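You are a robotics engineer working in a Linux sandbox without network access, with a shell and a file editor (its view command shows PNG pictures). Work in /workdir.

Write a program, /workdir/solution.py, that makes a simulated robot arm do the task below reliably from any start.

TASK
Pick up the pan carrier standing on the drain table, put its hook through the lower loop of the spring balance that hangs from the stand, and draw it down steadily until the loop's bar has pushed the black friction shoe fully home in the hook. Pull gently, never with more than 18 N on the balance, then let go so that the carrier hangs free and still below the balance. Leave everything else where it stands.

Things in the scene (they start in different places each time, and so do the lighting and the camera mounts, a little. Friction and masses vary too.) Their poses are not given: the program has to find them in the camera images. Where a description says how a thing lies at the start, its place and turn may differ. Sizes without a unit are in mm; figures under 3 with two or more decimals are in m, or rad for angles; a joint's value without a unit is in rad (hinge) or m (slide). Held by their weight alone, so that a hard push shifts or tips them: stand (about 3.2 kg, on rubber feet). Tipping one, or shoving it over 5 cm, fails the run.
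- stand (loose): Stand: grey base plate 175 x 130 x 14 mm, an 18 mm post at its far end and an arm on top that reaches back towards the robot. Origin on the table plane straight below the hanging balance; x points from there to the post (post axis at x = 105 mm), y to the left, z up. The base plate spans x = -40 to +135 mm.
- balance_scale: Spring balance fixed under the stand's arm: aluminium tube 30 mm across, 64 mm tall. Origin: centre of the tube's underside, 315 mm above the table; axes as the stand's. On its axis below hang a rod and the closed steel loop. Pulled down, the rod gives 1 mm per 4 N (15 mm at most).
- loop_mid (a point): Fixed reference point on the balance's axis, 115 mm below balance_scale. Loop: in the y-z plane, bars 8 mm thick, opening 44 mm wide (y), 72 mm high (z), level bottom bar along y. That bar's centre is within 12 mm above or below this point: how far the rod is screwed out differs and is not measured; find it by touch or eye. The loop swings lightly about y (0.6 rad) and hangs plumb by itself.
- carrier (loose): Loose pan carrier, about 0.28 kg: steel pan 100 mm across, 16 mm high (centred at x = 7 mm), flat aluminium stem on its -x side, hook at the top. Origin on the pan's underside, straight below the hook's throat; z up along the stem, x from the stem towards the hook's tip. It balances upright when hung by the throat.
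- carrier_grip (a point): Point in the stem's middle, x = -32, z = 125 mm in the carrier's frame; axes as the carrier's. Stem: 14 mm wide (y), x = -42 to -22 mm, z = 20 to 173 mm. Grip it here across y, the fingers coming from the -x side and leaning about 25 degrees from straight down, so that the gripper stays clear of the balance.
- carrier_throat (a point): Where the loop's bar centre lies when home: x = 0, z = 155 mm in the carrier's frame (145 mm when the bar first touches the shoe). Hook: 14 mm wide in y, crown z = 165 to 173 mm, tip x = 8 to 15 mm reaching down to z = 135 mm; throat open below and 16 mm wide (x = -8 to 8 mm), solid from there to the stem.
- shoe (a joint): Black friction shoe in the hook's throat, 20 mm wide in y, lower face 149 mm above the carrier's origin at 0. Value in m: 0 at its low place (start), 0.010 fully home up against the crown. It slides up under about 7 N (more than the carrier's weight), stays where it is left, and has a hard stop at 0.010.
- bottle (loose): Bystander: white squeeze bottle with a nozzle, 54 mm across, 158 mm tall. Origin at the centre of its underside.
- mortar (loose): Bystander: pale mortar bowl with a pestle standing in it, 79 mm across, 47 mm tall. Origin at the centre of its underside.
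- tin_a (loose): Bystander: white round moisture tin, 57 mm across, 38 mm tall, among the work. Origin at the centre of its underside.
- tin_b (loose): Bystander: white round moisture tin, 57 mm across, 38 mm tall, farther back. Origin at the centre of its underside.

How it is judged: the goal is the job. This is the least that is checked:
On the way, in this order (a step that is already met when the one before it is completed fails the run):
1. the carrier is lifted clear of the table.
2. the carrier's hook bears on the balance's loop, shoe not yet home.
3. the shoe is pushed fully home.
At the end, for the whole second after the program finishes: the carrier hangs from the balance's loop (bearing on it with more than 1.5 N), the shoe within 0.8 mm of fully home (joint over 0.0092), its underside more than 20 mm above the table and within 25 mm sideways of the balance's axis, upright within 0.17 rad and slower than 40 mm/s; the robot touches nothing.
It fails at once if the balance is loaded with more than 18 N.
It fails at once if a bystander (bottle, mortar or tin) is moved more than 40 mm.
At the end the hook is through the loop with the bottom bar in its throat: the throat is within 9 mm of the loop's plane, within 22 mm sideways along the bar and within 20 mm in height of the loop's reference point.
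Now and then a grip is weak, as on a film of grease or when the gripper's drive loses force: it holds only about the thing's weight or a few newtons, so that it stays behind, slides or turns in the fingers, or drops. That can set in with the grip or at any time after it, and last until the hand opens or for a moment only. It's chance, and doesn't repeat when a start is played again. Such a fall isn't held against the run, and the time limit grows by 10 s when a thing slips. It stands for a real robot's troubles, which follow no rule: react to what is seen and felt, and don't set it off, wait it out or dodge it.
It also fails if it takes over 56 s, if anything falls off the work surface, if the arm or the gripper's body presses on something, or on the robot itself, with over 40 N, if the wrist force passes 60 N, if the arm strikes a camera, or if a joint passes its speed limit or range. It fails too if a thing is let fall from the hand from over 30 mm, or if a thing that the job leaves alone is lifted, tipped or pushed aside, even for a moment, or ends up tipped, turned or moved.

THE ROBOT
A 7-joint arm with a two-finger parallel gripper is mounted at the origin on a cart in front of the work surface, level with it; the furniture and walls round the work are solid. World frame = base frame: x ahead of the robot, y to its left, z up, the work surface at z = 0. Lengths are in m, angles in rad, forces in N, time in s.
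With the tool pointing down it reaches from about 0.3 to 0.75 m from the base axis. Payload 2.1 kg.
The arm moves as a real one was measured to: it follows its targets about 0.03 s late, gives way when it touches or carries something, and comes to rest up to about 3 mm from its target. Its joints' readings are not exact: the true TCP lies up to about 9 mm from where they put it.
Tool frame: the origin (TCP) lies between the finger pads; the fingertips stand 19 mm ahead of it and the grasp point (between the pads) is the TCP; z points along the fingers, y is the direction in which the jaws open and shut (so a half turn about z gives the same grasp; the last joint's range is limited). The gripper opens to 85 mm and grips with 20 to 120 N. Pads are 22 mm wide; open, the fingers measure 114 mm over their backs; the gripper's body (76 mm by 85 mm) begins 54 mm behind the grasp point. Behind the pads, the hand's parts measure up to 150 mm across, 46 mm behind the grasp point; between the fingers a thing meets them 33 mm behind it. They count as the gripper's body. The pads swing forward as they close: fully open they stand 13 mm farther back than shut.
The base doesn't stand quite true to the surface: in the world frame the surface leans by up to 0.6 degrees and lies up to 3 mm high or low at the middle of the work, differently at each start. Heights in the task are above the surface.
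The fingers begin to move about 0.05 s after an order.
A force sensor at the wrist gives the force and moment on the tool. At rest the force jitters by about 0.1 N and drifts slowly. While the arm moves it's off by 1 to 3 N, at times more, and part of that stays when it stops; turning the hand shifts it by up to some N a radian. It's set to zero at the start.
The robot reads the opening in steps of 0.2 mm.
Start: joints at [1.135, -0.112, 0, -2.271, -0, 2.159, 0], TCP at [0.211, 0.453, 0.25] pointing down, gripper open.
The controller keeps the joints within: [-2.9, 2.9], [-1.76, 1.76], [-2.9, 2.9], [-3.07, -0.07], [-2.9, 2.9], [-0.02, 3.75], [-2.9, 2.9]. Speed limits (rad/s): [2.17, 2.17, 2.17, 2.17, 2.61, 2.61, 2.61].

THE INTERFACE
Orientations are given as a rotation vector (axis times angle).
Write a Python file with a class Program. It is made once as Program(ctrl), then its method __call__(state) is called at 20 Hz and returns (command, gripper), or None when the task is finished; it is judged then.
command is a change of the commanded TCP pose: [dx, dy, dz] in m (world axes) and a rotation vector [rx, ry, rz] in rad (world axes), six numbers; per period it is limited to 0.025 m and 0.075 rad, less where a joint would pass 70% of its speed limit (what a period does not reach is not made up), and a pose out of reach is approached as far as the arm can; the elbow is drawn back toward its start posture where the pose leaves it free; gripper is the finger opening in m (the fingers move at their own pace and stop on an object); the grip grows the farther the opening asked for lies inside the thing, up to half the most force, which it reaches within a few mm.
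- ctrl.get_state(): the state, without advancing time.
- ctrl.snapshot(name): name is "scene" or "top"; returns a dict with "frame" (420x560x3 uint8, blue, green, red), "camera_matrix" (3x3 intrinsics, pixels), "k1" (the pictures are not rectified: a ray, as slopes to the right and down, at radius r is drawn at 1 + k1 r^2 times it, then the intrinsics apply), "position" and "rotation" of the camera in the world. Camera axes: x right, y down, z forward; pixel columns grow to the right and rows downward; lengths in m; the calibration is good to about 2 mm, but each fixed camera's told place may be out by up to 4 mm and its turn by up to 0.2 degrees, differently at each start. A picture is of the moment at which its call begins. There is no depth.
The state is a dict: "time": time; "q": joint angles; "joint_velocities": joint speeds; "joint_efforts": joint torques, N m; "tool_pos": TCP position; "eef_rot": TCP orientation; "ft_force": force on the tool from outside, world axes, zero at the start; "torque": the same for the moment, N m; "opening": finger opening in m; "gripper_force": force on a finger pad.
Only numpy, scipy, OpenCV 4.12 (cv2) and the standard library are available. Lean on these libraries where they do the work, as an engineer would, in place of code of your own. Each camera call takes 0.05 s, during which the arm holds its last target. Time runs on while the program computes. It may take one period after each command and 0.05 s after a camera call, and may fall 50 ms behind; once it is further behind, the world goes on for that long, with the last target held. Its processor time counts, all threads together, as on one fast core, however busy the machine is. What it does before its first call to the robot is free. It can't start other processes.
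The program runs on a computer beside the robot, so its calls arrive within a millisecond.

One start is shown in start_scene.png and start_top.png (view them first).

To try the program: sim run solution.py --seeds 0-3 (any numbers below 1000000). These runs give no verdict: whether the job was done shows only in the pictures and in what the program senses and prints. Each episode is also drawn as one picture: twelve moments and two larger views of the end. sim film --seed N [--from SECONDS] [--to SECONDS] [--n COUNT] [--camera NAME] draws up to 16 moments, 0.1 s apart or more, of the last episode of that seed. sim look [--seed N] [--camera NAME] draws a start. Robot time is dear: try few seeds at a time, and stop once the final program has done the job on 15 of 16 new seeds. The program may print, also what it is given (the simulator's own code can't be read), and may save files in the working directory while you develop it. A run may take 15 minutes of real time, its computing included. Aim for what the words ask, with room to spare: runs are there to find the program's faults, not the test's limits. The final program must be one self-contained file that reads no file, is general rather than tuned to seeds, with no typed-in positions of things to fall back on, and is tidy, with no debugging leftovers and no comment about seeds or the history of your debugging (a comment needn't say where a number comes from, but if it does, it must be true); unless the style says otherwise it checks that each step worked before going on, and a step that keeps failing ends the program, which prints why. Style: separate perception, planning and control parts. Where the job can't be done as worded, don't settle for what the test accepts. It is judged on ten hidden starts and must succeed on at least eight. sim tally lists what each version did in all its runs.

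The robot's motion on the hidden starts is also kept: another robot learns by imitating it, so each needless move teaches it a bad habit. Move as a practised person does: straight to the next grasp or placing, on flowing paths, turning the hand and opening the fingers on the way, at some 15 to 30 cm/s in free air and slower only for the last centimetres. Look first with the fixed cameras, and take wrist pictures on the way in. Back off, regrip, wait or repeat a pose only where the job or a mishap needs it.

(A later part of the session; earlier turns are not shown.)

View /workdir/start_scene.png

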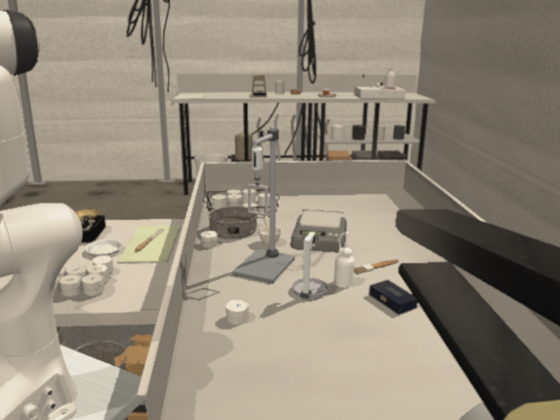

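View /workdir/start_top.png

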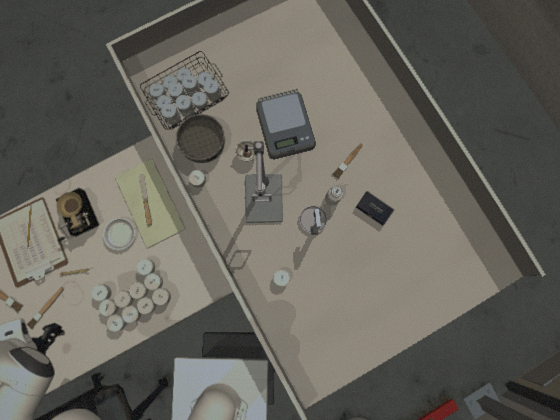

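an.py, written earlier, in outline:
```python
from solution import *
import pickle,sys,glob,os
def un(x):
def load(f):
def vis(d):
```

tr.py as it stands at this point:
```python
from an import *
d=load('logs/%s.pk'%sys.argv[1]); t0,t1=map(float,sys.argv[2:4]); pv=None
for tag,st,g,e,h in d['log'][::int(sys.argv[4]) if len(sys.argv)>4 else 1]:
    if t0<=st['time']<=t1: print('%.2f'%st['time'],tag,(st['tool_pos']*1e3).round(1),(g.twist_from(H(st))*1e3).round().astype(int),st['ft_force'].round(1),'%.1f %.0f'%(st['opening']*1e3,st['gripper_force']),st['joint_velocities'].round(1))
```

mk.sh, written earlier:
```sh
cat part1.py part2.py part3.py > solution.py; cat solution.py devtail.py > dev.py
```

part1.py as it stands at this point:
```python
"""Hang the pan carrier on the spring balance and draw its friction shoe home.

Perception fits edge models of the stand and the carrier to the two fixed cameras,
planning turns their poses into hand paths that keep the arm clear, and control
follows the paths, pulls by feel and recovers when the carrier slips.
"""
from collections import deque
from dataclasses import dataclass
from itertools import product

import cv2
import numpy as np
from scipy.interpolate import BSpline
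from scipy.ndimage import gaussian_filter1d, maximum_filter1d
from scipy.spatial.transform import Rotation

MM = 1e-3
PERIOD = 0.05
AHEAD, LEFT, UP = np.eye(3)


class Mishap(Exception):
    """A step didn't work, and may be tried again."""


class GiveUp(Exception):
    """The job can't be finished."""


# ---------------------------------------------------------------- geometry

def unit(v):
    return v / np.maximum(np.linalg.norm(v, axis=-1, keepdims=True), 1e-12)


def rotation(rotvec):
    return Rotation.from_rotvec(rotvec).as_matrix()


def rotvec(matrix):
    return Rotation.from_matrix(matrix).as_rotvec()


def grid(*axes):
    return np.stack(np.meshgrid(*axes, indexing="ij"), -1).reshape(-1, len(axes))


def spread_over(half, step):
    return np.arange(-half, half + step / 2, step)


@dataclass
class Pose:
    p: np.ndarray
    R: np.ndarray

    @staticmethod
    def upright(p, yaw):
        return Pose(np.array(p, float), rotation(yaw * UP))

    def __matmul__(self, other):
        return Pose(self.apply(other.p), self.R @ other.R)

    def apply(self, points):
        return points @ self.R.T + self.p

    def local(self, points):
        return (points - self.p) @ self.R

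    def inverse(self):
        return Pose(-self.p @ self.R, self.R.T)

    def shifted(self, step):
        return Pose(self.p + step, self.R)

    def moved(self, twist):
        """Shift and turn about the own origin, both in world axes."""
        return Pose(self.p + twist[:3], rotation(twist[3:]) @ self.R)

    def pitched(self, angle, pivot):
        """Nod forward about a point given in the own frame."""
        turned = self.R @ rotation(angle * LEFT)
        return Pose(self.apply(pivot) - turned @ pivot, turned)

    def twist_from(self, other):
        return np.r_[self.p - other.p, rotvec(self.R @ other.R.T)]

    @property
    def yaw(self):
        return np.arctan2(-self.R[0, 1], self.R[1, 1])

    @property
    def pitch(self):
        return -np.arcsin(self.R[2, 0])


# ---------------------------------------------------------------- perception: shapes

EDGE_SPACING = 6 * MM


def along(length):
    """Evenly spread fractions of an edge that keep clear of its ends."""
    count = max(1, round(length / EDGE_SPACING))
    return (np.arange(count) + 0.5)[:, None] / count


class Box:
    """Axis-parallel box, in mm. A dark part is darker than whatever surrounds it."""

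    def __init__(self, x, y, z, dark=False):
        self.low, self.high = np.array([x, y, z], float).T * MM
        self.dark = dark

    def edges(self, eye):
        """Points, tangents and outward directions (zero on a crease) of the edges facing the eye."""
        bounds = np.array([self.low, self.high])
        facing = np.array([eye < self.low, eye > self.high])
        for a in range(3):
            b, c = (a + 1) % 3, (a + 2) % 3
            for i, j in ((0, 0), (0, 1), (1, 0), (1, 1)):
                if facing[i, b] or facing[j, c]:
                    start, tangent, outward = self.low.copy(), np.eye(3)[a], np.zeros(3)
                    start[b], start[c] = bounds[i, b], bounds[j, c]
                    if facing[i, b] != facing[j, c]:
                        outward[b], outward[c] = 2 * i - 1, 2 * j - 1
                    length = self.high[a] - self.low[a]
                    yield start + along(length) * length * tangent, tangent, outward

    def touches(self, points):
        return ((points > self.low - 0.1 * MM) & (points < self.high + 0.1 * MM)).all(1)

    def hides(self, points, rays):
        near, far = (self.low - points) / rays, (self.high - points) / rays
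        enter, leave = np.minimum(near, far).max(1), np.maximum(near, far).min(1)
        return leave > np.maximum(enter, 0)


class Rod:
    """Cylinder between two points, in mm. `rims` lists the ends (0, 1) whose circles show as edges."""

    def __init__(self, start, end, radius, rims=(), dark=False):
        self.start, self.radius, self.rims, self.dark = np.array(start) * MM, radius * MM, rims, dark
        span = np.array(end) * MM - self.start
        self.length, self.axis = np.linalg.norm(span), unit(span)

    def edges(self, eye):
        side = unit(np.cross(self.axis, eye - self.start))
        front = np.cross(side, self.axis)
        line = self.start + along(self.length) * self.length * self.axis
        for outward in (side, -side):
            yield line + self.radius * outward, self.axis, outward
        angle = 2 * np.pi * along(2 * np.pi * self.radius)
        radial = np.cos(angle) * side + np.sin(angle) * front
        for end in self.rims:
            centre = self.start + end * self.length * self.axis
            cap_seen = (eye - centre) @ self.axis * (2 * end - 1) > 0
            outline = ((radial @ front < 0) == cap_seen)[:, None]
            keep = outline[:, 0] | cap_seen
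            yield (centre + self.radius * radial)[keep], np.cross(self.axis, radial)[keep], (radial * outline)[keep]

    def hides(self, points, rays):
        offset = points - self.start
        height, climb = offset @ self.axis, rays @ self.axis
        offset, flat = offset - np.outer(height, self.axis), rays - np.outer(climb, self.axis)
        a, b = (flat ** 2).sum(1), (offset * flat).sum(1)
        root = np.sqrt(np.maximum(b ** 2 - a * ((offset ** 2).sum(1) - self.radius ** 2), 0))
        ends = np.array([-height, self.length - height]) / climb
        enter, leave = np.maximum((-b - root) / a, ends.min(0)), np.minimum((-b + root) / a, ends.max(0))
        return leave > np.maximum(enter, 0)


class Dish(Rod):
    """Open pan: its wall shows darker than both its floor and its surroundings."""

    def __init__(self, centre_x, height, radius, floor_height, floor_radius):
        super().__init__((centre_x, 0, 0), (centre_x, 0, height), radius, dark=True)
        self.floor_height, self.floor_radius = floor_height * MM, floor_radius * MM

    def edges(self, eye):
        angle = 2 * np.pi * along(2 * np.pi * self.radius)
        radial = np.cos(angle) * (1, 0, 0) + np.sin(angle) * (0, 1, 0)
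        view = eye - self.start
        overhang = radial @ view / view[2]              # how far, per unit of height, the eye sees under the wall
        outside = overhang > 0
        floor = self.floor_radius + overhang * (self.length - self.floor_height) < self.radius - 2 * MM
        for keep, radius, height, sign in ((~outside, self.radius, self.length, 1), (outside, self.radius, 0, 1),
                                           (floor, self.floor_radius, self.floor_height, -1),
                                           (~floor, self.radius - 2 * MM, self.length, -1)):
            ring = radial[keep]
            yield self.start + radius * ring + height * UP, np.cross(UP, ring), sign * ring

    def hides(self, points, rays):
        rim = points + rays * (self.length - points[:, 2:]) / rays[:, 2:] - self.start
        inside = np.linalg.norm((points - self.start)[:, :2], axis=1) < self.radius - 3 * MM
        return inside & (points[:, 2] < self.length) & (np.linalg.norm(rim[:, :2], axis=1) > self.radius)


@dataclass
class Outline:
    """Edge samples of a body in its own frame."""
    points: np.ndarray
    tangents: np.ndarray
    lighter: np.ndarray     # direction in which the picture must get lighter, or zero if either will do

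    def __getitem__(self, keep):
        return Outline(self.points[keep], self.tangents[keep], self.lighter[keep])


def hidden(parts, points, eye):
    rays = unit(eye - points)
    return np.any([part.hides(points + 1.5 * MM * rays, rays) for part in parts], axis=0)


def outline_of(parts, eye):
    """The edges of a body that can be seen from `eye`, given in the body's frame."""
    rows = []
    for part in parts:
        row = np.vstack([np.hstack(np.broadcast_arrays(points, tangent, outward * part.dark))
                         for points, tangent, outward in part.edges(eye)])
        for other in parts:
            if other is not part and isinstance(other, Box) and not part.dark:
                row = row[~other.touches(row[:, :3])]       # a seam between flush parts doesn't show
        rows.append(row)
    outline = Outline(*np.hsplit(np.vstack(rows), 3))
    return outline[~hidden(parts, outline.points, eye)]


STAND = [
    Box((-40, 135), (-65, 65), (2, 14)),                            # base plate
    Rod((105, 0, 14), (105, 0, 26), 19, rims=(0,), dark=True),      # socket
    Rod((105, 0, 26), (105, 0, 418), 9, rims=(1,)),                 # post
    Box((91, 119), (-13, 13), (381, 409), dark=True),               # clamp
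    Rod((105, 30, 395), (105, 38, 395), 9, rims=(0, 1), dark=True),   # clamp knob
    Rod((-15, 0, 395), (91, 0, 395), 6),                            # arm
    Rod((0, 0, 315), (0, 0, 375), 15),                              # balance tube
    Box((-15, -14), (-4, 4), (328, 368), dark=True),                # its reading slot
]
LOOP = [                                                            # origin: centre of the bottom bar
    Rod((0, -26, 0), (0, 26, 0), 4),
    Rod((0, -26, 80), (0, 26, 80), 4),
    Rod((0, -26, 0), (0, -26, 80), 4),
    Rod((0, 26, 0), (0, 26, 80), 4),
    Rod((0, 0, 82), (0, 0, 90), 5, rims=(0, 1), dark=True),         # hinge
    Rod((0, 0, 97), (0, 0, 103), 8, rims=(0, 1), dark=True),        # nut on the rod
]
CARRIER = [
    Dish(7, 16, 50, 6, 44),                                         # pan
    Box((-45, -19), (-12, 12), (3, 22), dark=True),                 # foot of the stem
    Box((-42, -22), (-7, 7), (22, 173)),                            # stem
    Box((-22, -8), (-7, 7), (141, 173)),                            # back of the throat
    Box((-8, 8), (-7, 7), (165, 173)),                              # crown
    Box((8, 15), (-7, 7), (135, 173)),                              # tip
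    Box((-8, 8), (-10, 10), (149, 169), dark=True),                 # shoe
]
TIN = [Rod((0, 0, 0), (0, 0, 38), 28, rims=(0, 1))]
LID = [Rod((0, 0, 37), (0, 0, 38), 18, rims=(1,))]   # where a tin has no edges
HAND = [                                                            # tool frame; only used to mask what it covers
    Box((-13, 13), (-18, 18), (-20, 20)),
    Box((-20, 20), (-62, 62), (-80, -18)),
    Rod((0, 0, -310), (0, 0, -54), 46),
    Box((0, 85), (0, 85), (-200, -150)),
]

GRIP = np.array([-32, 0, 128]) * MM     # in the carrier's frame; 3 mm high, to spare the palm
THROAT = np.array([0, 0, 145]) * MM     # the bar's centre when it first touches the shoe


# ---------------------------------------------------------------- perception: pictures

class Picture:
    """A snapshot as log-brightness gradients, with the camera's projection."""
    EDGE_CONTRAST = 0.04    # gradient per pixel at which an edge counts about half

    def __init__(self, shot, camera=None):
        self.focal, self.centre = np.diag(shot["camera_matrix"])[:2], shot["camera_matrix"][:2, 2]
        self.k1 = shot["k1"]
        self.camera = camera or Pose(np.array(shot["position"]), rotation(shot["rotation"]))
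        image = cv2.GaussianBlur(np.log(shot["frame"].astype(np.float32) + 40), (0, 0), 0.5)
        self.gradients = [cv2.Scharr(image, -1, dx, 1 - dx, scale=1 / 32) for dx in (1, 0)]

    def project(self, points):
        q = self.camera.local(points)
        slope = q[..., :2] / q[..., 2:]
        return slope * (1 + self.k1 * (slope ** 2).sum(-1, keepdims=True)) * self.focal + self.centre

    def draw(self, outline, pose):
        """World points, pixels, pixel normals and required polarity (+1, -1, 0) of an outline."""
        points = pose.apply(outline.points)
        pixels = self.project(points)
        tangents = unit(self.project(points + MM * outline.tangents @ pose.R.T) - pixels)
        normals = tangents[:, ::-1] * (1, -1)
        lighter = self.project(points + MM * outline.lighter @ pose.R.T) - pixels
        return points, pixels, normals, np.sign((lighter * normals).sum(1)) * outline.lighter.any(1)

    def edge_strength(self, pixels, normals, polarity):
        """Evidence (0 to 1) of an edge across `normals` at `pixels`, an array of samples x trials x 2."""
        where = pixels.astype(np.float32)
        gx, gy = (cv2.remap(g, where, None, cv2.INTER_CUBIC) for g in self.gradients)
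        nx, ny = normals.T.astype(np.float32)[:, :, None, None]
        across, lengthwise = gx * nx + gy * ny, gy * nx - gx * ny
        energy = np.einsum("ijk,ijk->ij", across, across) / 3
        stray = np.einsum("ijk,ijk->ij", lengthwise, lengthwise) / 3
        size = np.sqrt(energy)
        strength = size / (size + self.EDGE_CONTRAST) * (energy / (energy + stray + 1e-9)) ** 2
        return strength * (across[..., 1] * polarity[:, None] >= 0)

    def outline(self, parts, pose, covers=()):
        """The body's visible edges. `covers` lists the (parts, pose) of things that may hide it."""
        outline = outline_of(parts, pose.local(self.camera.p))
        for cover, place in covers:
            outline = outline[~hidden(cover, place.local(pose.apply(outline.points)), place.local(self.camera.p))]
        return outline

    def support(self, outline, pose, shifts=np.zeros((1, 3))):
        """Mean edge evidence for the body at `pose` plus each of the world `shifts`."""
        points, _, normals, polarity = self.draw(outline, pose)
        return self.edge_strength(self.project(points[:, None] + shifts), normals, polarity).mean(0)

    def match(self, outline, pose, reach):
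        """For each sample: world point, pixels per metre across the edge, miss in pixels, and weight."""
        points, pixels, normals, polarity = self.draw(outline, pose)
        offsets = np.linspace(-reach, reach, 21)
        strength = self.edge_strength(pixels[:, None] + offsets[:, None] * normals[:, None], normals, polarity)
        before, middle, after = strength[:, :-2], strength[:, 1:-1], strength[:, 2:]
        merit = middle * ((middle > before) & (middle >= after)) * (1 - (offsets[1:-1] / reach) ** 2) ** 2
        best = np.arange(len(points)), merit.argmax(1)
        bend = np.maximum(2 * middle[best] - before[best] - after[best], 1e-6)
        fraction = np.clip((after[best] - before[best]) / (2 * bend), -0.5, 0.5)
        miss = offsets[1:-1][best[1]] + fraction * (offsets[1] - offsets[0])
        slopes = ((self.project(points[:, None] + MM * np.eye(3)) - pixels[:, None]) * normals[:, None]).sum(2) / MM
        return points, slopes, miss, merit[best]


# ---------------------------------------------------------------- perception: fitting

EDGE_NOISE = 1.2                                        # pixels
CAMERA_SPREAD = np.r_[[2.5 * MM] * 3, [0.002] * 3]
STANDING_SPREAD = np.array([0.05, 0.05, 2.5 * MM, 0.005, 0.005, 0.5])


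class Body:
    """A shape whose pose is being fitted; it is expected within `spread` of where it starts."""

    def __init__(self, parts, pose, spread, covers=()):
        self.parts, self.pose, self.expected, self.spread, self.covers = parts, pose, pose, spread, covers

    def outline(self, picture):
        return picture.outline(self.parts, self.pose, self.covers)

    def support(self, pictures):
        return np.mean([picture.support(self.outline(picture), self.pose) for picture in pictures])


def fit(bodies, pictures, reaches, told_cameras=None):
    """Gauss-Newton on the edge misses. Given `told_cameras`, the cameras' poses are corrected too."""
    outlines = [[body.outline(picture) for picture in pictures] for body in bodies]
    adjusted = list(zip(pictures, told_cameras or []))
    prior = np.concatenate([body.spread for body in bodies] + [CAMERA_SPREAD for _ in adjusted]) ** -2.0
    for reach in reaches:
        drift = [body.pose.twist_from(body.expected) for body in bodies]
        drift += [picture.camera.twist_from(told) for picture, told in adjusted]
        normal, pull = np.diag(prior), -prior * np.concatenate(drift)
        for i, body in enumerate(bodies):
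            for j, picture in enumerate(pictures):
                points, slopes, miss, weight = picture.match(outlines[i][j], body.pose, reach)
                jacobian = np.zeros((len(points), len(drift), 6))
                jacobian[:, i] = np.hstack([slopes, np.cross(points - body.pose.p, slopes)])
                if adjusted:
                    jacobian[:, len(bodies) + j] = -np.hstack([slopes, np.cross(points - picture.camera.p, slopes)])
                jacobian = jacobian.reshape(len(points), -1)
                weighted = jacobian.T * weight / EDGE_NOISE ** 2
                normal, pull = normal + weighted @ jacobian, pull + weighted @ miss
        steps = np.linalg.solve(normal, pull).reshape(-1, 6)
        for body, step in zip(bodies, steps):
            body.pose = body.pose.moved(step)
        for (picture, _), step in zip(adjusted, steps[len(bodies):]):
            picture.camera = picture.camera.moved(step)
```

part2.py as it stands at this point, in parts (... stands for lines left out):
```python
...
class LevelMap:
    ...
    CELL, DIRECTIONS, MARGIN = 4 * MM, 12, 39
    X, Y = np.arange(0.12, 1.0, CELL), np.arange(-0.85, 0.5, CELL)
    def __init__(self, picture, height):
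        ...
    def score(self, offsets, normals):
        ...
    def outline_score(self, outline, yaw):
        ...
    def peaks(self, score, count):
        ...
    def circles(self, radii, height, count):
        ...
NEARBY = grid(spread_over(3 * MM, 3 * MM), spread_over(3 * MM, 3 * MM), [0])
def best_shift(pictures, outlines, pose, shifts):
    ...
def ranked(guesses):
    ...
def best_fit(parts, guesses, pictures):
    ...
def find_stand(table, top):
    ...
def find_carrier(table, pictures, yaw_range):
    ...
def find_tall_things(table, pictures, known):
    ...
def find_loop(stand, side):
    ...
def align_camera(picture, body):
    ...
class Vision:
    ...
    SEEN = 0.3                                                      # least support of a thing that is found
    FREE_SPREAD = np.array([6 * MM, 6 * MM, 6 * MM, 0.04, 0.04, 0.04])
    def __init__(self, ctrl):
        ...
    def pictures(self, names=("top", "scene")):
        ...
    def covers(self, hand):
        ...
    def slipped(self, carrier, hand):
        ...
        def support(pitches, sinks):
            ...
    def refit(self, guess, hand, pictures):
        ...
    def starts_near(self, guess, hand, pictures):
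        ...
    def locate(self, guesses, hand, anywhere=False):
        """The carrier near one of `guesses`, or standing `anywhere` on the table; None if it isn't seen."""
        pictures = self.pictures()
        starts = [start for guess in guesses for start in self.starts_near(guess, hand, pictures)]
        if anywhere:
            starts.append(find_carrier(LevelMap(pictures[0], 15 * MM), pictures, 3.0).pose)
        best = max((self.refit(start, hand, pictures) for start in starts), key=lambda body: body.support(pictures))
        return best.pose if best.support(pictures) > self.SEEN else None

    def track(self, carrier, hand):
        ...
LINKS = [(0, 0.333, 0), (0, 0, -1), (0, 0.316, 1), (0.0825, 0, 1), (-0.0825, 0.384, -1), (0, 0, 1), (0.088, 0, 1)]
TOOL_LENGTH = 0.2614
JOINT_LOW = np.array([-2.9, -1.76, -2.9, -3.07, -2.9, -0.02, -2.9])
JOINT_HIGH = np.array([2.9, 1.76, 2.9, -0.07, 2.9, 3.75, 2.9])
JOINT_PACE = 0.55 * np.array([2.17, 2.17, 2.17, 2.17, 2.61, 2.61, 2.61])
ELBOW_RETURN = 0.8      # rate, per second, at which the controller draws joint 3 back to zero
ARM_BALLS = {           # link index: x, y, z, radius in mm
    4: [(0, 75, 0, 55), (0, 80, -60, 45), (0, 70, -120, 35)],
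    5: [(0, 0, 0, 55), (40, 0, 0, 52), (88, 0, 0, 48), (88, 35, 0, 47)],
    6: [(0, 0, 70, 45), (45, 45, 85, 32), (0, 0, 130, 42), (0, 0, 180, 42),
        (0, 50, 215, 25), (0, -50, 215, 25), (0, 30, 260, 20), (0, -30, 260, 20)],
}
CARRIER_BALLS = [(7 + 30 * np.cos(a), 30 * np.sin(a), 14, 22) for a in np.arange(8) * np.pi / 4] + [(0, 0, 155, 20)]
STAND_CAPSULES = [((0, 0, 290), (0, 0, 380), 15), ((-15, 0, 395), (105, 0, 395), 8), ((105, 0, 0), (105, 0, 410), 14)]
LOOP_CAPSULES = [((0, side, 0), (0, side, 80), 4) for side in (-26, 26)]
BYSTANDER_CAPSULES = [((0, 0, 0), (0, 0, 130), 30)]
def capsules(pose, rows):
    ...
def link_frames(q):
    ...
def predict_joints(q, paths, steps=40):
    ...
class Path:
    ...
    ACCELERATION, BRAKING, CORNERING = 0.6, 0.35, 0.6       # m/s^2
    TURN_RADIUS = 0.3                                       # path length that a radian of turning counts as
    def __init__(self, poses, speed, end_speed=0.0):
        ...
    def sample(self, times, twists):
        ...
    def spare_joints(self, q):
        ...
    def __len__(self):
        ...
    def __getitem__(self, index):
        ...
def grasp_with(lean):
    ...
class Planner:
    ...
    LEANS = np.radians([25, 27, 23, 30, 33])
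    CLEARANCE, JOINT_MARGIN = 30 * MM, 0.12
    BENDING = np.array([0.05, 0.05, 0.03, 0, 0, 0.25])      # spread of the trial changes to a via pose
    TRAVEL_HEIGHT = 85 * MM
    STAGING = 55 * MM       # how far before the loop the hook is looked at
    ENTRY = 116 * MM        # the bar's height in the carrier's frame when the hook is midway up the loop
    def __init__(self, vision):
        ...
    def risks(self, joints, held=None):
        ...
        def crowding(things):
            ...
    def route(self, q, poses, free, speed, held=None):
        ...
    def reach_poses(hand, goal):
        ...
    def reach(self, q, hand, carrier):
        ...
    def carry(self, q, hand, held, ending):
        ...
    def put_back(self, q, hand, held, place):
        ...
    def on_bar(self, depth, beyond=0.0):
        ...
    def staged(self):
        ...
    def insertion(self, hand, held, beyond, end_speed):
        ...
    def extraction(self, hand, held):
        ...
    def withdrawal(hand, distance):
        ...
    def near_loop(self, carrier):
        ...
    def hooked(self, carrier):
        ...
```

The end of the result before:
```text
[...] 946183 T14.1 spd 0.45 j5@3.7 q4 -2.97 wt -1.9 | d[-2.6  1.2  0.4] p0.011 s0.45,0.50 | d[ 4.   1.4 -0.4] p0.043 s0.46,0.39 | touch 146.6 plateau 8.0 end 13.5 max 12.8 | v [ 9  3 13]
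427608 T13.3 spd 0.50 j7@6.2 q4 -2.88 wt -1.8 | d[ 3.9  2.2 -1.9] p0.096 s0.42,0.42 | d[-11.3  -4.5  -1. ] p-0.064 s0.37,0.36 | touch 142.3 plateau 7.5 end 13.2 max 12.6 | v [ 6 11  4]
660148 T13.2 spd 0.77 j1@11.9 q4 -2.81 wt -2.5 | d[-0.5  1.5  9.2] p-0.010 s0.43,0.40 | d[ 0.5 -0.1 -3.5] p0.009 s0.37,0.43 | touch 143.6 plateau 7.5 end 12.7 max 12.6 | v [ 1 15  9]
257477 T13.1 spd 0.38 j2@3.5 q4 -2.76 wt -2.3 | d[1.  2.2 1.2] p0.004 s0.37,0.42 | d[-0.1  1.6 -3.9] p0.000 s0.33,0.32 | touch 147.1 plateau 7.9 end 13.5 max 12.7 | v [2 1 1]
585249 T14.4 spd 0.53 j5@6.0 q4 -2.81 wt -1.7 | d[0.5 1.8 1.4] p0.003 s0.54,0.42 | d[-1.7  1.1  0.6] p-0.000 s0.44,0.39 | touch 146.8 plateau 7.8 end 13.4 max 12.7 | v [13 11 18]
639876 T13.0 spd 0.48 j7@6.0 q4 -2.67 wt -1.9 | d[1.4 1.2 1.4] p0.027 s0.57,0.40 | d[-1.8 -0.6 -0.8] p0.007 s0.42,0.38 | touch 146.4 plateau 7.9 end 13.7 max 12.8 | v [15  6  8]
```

```bash
cd /workdir; wc -l part*.py; sim tally | tail -4; cat > ov.py <<'E'
from an import *
def tile(d,v,n,j,pose,hand,c,dots=True):
    name,st,shot=d['shots'][n+j]; pic=Picture(shot,v.cameras[name]); w,h,f=64,(56 if j==0 else 92),6
    x,y=pic.project(c).astype(int); x-=w//2;y-=h//2; a=shot['frame'][y:y+h,x:x+w]*1.
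    a=cv2.resize(((a-a.min())/(a.max()-a.min())*255).astype(np.uint8),None,fx=f,fy=f,interpolation=cv2.INTER_CUBIC)
    if pose is not None:
      for parts,p,cov,col in ((CARRIER,pose,v.covers(hand),(0,0,255)),(STAND,v.stand,[(HAND,hand),(CARRIER,pose)],(0,255,0))):
        for u in pic.project(p.apply(pic.outline(parts,p,cov).points)): cv2.circle(a,tuple(np.round((u-(x,y)+.5)*f-.5).astype(int)),1,col,-1)
    return a
if __name__=='__main__':
  cols=[]
  for n in sys.argv[1:]:
    d=load('logs/%s.pk'%n); v=vis(d)
    for name,k,a,kw,r in d['calls']:
        if name=='locate':
            c=(r or a[0][0]).apply(.09*UP); cols.append(np.vstack([tile(d,v,k,j,r,a[1],c) for j in (0,1)]))
  while len(cols)>5 and len(cols)%5: cols.append(0*cols[0])
  cv2.imwrite('pics/a.png',np.vstack([np.hstack(cols[i:i+5]) for i in range(0,len(cols),5)]))
E
python3 ov.py 427608 957657 660148 257477
```

View /workdir/pics/a.png

```text
  380 part1.py
  424 part2.py
  308 part3.py
 1112 total
version 3, dev0.py: 1 runs, on seeds 0; peak wrist force 9 N, highest fall 0 mm, largest shift of a thing to be left alone 1 mm
version 4, dev.py: 3 runs, on seeds 1-3; peak wrist force 10 N, highest fall 0 mm, largest shift of a thing to be left alone 1 mm
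version 5, dev.py: 8 runs, on seeds 6-9,11-14; peak wrist force 10 N, highest fall 0 mm, largest shift of a thing to be left alone 2 mm
The program as it stands hasn't run.
```

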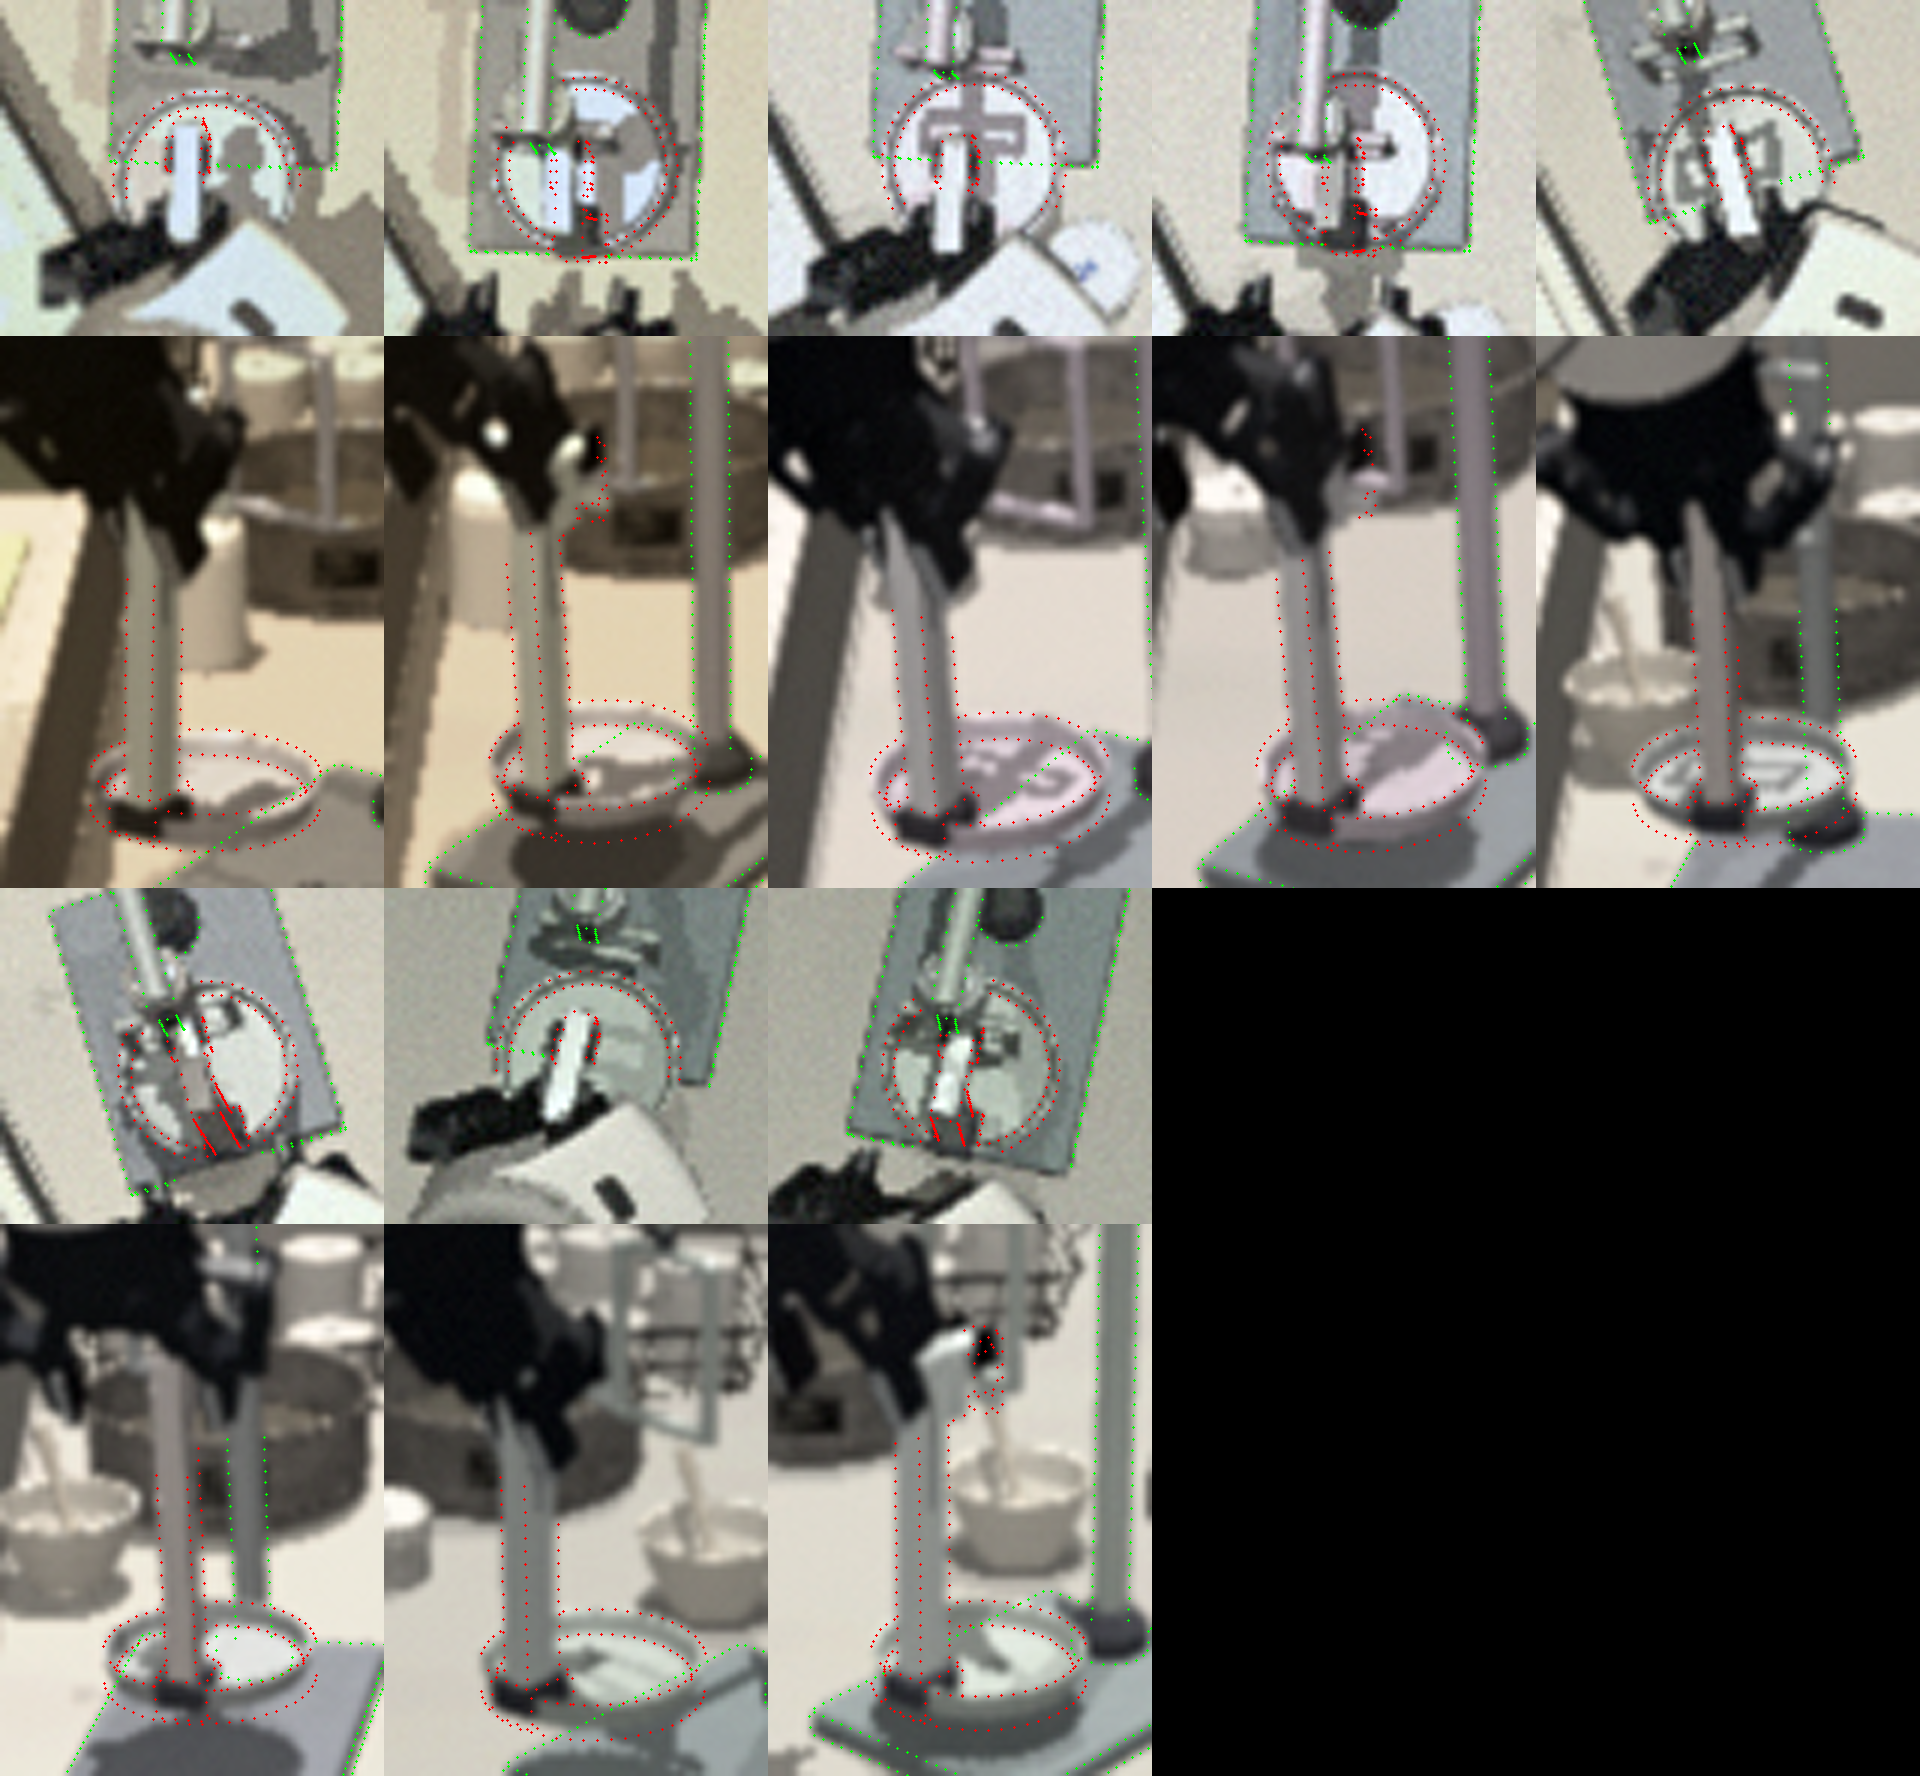

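```bash
cd /workdir; cat > t9.py <<'E'
from an import *
d=load('logs/427608.pk'); v=vis(d)
for name,k,a,kw,r in d['calls']:
    if name=='locate':
        pic=Picture(d['shots'][k][2],v.cameras['top'])
        for cov in ([],[(STAND,v.stand)],*[[([h],a[1])] for h in HAND]):
            o=pic.outline(CARRIER,r,cov); m=o.points[:,2]>.1725; print(len(o.points),m.sum(),(o.points[m,:2]*1e3).round().tolist() if not cov else '')
E
python3 t9.py; sed -n '/^def hidden/,/^STAND/p' part1.py
```

```text
242 22 [[-39.0, -7.0], [-32.0, -7.0], [-25.0, -7.0], [-39.0, 7.0], [-32.0, 7.0], [-25.0, 7.0], [-42.0, -4.0], [-42.0, 4.0], [-18.0, -7.0], [-12.0, -7.0], [-18.0, 7.0], [-12.0, 7.0], [-5.0, -7.0], [0.0, -7.0], [5.0, -7.0], [-5.0, 7.0], [0.0, 7.0], [5.0, 7.0], [12.0, -7.0], [12.0, 7.0], [15.0, -4.0], [15.0, 4.0]]
242 22 
165 22 
109 19 
108 14 
107 12 
209 22 [[-39.0, -7.0], [-32.0, -7.0], [-25.0, -7.0], [-39.0, 7.0], [-32.0, 7.0], [-25.0, 7.0], [-42.0, -4.0], [-42.0, 4.0], [-18.0, -7.0], [-12.0, -7.0], [-18.0, 7.0], [-12.0, 7.0], [-5.0, -7.0], [0.0, -7.0], [5.0, -7.0], [-5.0, 7.0], [0.0, 7.0], [5.0, 7.0], [12.0, -7.0], [12.0, 7.0], [15.0, -4.0], [15.0, 4.0]]
193 20 
209 22 
209 22 
209 22 
209 22 
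def hidden(parts, points, eye):
    rays = unit(eye - points)
    return np.any([part.hides(points + 1.5 * MM * rays, rays) for part in parts], axis=0)


def outline_of(parts, eye):
    """The edges of a body that can be seen from `eye`, given in the body's frame."""
    rows = []
    for part in parts:
        row = np.vstack([np.hstack(np.broadcast_arrays(points, tangent, outward * part.dark))
                         for points, tangent, outward in part.edges(eye)])
        for other in parts:
            if other is not part and isinstance(other, Box) and not part.dark:
                row = row[~other.touches(row[:, :3])]       # a seam between flush parts doesn't show
        rows.append(row)
    outline = Outline(*np.hsplit(np.vstack(rows), 3))
    return outline[~hidden(parts, outline.points, eye)]


STAND = [
```

```bash
cd /workdir; python3 tr.py 427608 3.9 5.6 | sed 's/  */ /g' | cut -c1-110
python3 - <<'E'
s=open('part1.py').read()
s=s.replace('''def along(length):
    """Evenly spread fractions of an edge that keep clear of its ends."""
    count = max(1, round(length / EDGE_SPACING))''','''def along(length, density=1):
    """Evenly spread fractions of an edge that keep clear of its ends."""
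    count = max(1, round(density * length / EDGE_SPACING))''')
s=s.replace('''dark=False):
        self.low, self.high = np.array([x, y, z], float).T * MM
        self.dark = dark''','''dark=False, density=1):
        self.low, self.high = np.array([x, y, z], float).T * MM
        self.dark, self.density = dark, density''').replace("start + along(length) * length","start + along(length, self.density) * length")
s=s.replace('''    return outline[~hidden(parts, outline.points, eye)]
''','''    end_on = np.abs((outline.tangents * unit(eye - outline.points)).sum(1)) > 0.94
    return outline[~end_on & ~hidden(parts, outline.points, eye)]
''')
s=s.replace("(141, 173)),                            #","(141, 173), density=2),                 #").replace("(165, 173)),                              #","(165, 173), density=2),                   #").replace("(135, 173)),                              #","(135, 173), density=3),                   #").replace("(149, 169), dark=True),                 #","(149, 169), dark=True, density=3),      #")
s=s.replace('''        where = pixels.astype(np.float32)
''','''        if not len(pixels):
            return np.zeros(pixels.shape[:2])
        where = pixels.astype(np.float32)
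''').replace("normals, polarity).mean(0)","normals, polarity).sum(0) / max(len(points), 20)").replace("jacobian.reshape(len(points), -1)","jacobian.reshape(len(points), len(prior))")
s=s.replace("""        return self.edge_strength(self.project(points[:, None] + shifts), normals, polarity).sum(0) / max(len(points), 20)
""","""        strength = self.edge_strength(self.project(points[:, None] + shifts), normals, polarity)
        return strength.sum(0) / max(len(points), 20)
""")
open('part1.py','w').write(s)
s=open('part2.py').read()
s=s.replace('''        return best.pose if best.support(pictures) > self.SEEN else None

    def track''','''        # The pan is the surest match; try the hook at several places over it.
        swings = grid([0], [0], [0], [-0.03, 0, 0.03], [-0.04, -0.02, 0, 0.02, 0.04], [0])
        outlines = [best.outline(picture) for picture in pictures]
        start = ranked(best_shift(pictures, outlines, best.pose.moved(swing), NEARBY / 2) for swing in swings)[0]
        best = max(best, self.refit(start, hand, pictures), key=lambda body: body.support(pictures))
        self.last=best
        return best.pose if best.support(pictures) > self.SEEN else None

    def track''')
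open('part2.py','w').write(s)
E
sh mk.sh
cat > t10.py <<'E'
from an import *
import time
cv2.setNumThreads(1)
class C:
    def snapshot(s,n): return s.d[n]
def fmt(v,g,pics):
    b=v.last; r=b.pose; return 'd%s r%s s%.2f,%.2f'%((g.R.T@(r.apply(THROAT)-g.apply(THROAT))*1e3).round(1),(g.R.T@r.twist_from(g)[3:]*1e3).round().astype(int),b.support(pics[:1]),b.support(pics[1:]))
for f in sorted(glob.glob('logs/*.pk')):
    d=load(f); c=C(); c.d={s[0]:s[2] for s in d['shots'][:2]}; v=Vision(c); o=f[5:11]; neg=[]
    for name,k,a,kw,r in d['calls']:
        if name=='locate':
            c.d={s[0]:s[2] for s in d['shots'][k:k+2]}; t=time.process_time(); v.locate(*a); t=time.process_time()-t; o+=' | %-55s'%fmt(v,a[0][0],v.pictures())
            c.d={s[0]:s[2] for s in d['shots'][:2]}; v.locate(*a); neg.append([round(float(v.last.support([p])),2) for p in v.pictures()])
    print(o,neg,'%.2f'%t)
E
OMP_NUM_THREADS=1 python3 t10.py
```

```text
3.92 pick_up.follow [ 564.4 -259.6 148.4] [ 4 -1 -7 1 -1 4] [ 0.8 1. -1. ] 56.0 0 [-0.1 0.3 0.1 0.2 0.1 0.2 -0
3.98 pick_up.follow [ 566.9 -260.9 144. ] [ 3 -1 -6 1 -1 3] [-0.1 1.6 -0.7] 56.0 0 [-0.1 0.3 0.1 0.2 0.1 0.2 -
4.03 pick_up.follow [ 569.1 -261.8 139.8] [ 3 -1 -6 0 -1 2] [-0.2 1.5 -0.3] 56.0 0 [-0.1 0.3 0.1 0.1 0.1 0.1 -
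4.08 pick_up.follow [ 571. -262.5 136. ] [ 2 -1 -4 0 -1 1] [-0.5 1.5 -0.3] 56.0 0 [-0. 0.2 0. 0.1 0. 0.1 -0. ]
4.12 pick_up.follow [ 572.6 -263.1 132.7] [ 1 -1 -2 0 0 0] [ 0.2 1.3 -0.9] 56.0 0 [-0. 0.2 0. 0.1 0. 0.1 -0. ]
4.17 pick_up.follow [ 573.7 -263.6 130.2] [ 0 0 -1 0 0 0] [ 0.1 1.3 -1.1] 56.0 0 [-0. 0.1 -0. 0.1 0. 0.1 -0. ]
4.22 pick_up.follow [ 574.3 -264.2 128.9] [ 0 0 -1 0 0 0] [ 0. 1.4 -0.8] 56.0 0 [-0. 0.1 -0. 0. 0. 0. -0. ]
4.28 pick_up.hold [ 574.5 -264.5 128.5] [0 0 0 0 1 0] [ 0.1 1.5 -0.7] 56.0 0 [-0. 0. -0. 0. 0. 0. -0.]
4.33 pick_up.close [ 574.5 -264.7 128.6] [ 0 0 -1 0 1 0] [ 0. 1.4 -0.1] 56.0 0 [-0. 0. 0. 0. 0. 0. -0.]
4.38 pick_up.close [ 574.6 -264.8 128.7] [ 0 0 -1 0 1 0] [ 0.1 1.4 -0.2] 56.0 0 [-0. 0. 0. 0. 0. -0. -0.]
4.42 pick_up.close [ 574.7 -264.8 128.7] [ 0 0 -1 0 1 0] [-0. 1.4 -0.4] 50.1 0 [-0. -0. -0. 0. 0. -0. -0.]
4.47 pick_up.close [ 574.6 -264.8 128.7] [ 0 0 -1 0 1 0] [ 0. 1.5 -0.2] 42.7 0 [ 0. 0. -0. 0. 0. -0. -0.]
4.53 pick_up.close [ 574.6 -264.8 128.7] [ 0 0 -1 0 1 0] [ 0.1 1.4 -0.4] 35.2 0 [ 0. -0. 0. 0. 0. 0. -0.]
4.58 pick_up.close [ 574.7 -264.8 128.7] [ 0 0 -1 0 1 0] [-0. 1.5 -0.4] 27.7 0 [ 0. 0. 0. -0. 0. -0. -0.]
4.62 pick_up.close [ 574.6 -264.9 128.7] [ 0 0 -1 0 1 0] [-0. 1.1 -0.1] 20.2 0 [ 0. 0. -0. 0. 0. -0. -0.]
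4.67 pick_up.close [ 574.7 -265. 128.8] [ 0 1 -1 0 1 0] [-0. -0.7 0.8] 13.3 57 [-0. -0. -0. 0. -0. 0.1 -0.1]
4.72 carry.follow [ 574.8 -265. 129. ] [-1 1 0 0 2 0] [-0.7 2.4 1. ] 13.3 59 [ 0. 0. 0. -0. -0. 0. -0.]
4.78 carry.follow [ 574.9 -264.9 129. ] [-1 0 2 1 1 -1] [0. 1.6 0.6] 13.3 59 [ 0. -0. 0. 0. 0. -0. -0.]
4.83 carry.follow [ 574.9 -265. 129.2] [-1 1 5 0 2 -1] [ 0.2 1.2 -1.8] 13.3 59 [ 0. -0. -0. -0. 0. -0. -0.]
4.88 carry.follow [ 574.8 -265. 129.6] [-1 1 10 0 1 0] [ 0.2 1.5 -4.3] 13.3 59 [ 0. -0.1 0. -0. 0. -0.1 -0. ]
4.92 carry.follow [ 574.5 -264.9 131.5] [ 0 0 14 0 0 0] [-0.3 1.6 -5.8] 13.3 59 [ 0. -0.2 0. -0. 0.1 -0.2 -0.1
4.97 carry.follow [ 574.6 -264.8 136.4] [-1 0 17 0 0 0] [-0.6 0.9 -6.3] 13.3 59 [-0. -0.3 0. 0. 0.1 -0.3 -0.1]
5.03 carry.follow [ 575. -264.5 144.7] [-1 0 17 0 2 -1] [ 0.1 0.7 -5.7] 13.3 59 [-0. -0.4 0.1 0. 0.1 -0.4 -0.1
5.08 carry.follow [ 575.2 -264.3 155.3] [-2 0 15 1 3 -2] [ 0. 1.4 -5. ] 13.3 59 [-0. -0.5 0.1 0. 0.1 -0.5 -0.1
5.17 carry.follow [ 573.5 -264. 172.5] [-2 0 4 1 1 -3] [-0.2 0.8 -1.5] 13.3 59 [-0. -0.3 0. -0. 0. -0.3 -0. ]
5.22 carry.follow [ 572.1 -264.2 176.4] [-2 0 6 1 -2 -5] [ 2.1 2.2 -3.3] 13.3 60 [-0. -0.2 0. -0. 0. -0.2 -0. 
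5.28 carry.follow [ 571.4 -264.5 179.9] [-4 0 8 0 -1 -8] [ 0.5 1.7 -4.2] 13.4 43 [-0. -0.2 0. -0. 0. -0.1 0. ]
5.33 carry.follow [ 569.9 -264.5 183.4] [ -5 1 8 -1 -2 -13] [-0. 1.7 -4.7] 13.3 65 [-0. -0.2 -0. -0.1 -0. -0.2
5.38 carry.follow [ 567.4 -264.2 187.3] [ -7 0 6 -3 -1 -15] [-0.2 0.8 -4.8] 13.3 65 [-0. -0.3 -0. -0.1 -0. -0.
5.42 carry.follow [ 564.2 -263.6 191.6] [ -9 0 3 -5 0 -20] [ 0.9 0.9 -3. ] 13.3 65 [-0. -0.3 -0. -0.2 -0.2 -0.
5.47 carry.follow [ 559.7 -263.2 195.1] [-11 0 -1 -5 0 -24] [ 1.3 1.4 -2.5] 13.3 65 [-0. -0.3 -0.1 -0.3 -0.4 -
5.53 carry.follow [ 553.5 -263.1 196.7] [-13 1 -3 -5 0 -26] [ 1.3 1. -2.2] 13.3 65 [ 0. -0.3 -0.1 -0.4 -0.5 -0
5.58 carry.follow [ 545.6 -263.2 195.9] [-14 2 -5 -4 -2 -25] [ 0.9 0.7 -1.8] 13.3 65 [ 0. -0.3 -0.1 -0.5 -0.6 
257477 | d[1.2 2.4 1. ] r[ 1  6 -5] s0.41,0.42                   | d[-1.   1.5 -3.6] r[-1 -3  5] s0.36,0.31                [[0.24, 0.12], [0.13, 0.23]] 0.23
427608 | d[ 2.5  1.9 -2.5] r[-2 88  7] s0.44,0.43                | d[-1.  -0.2  0. ] r[-20   6  -8] s0.42,0.36             [[0.05, 0.25], [0.13, 0.19]] 0.27
585249 | d[1.6 2.3 2.1] r[0 8 2] s0.47,0.44                      | d[-0.3  1.3  1.1] r[-23   6  15] s0.41,0.39             [[0.28, 0.2], [0.22, 0.15]] 0.21
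639876 | d[-1.1  2.4  0.3] r[-14  10  43] s0.53,0.40             | d[-4.1  2.3 -0.7] r[-36   0  68] s0.38,0.38             [[0.09, 0.16], [0.12, 0.29]] 0.23
643330 | d[1.9 3.1 1.5] r[  0  14 -15] s0.51,0.46                | d[0.8 3.1 0.1] r[-24   4  -9] s0.38,0.42                [[0.09, 0.2], [0.09, 0.18]] 0.25
660148 | d[0.8 2.4 8.6] r[ 3 -4  0] s0.47,0.39                   | d[ 2.4 -0.2 -0.8] r[ -4  41 -68] s0.41,0.45             [[0.34, 0.2], [0.45, 0.19]] 0.22
685476 | d[ 4.8 -2.6 -0.4] r[  10   12 -112] s0.53,0.35          | d[ 3.7  0.3 -2.2] r[ 6 16 31] s0.38,0.37                [[0.31, 0.2], [0.08, 0.22]] 0.20
946183 | d[-2.6  2.4  1.2] r[-7 13 -3] s0.46,0.54                | d[-1.1  1.4 -3.2] r[ 8 -3  2] s0.47,0.39                [[0.08, 0.19], [0.14, 0.16]] 0.25
957657 | d[ 8.5  1.1 -0.6] r[  0  46 -29] s0.43,0.46             | d[ 1.8  3.6 -1.5] r[-9 20  3] s0.40,0.40                [[0.31, 0.1], [0.16, 0.21]] 0.24
965654 | d[-1.8 -1.1 -0.4] r[-7  9  3] s0.50,0.50                | d[-3.8  2.1 -1.9] r[-12 -31  21] s0.43,0.43             [[0.15, 0.13], [0.05, 0.15]] 0.20
```

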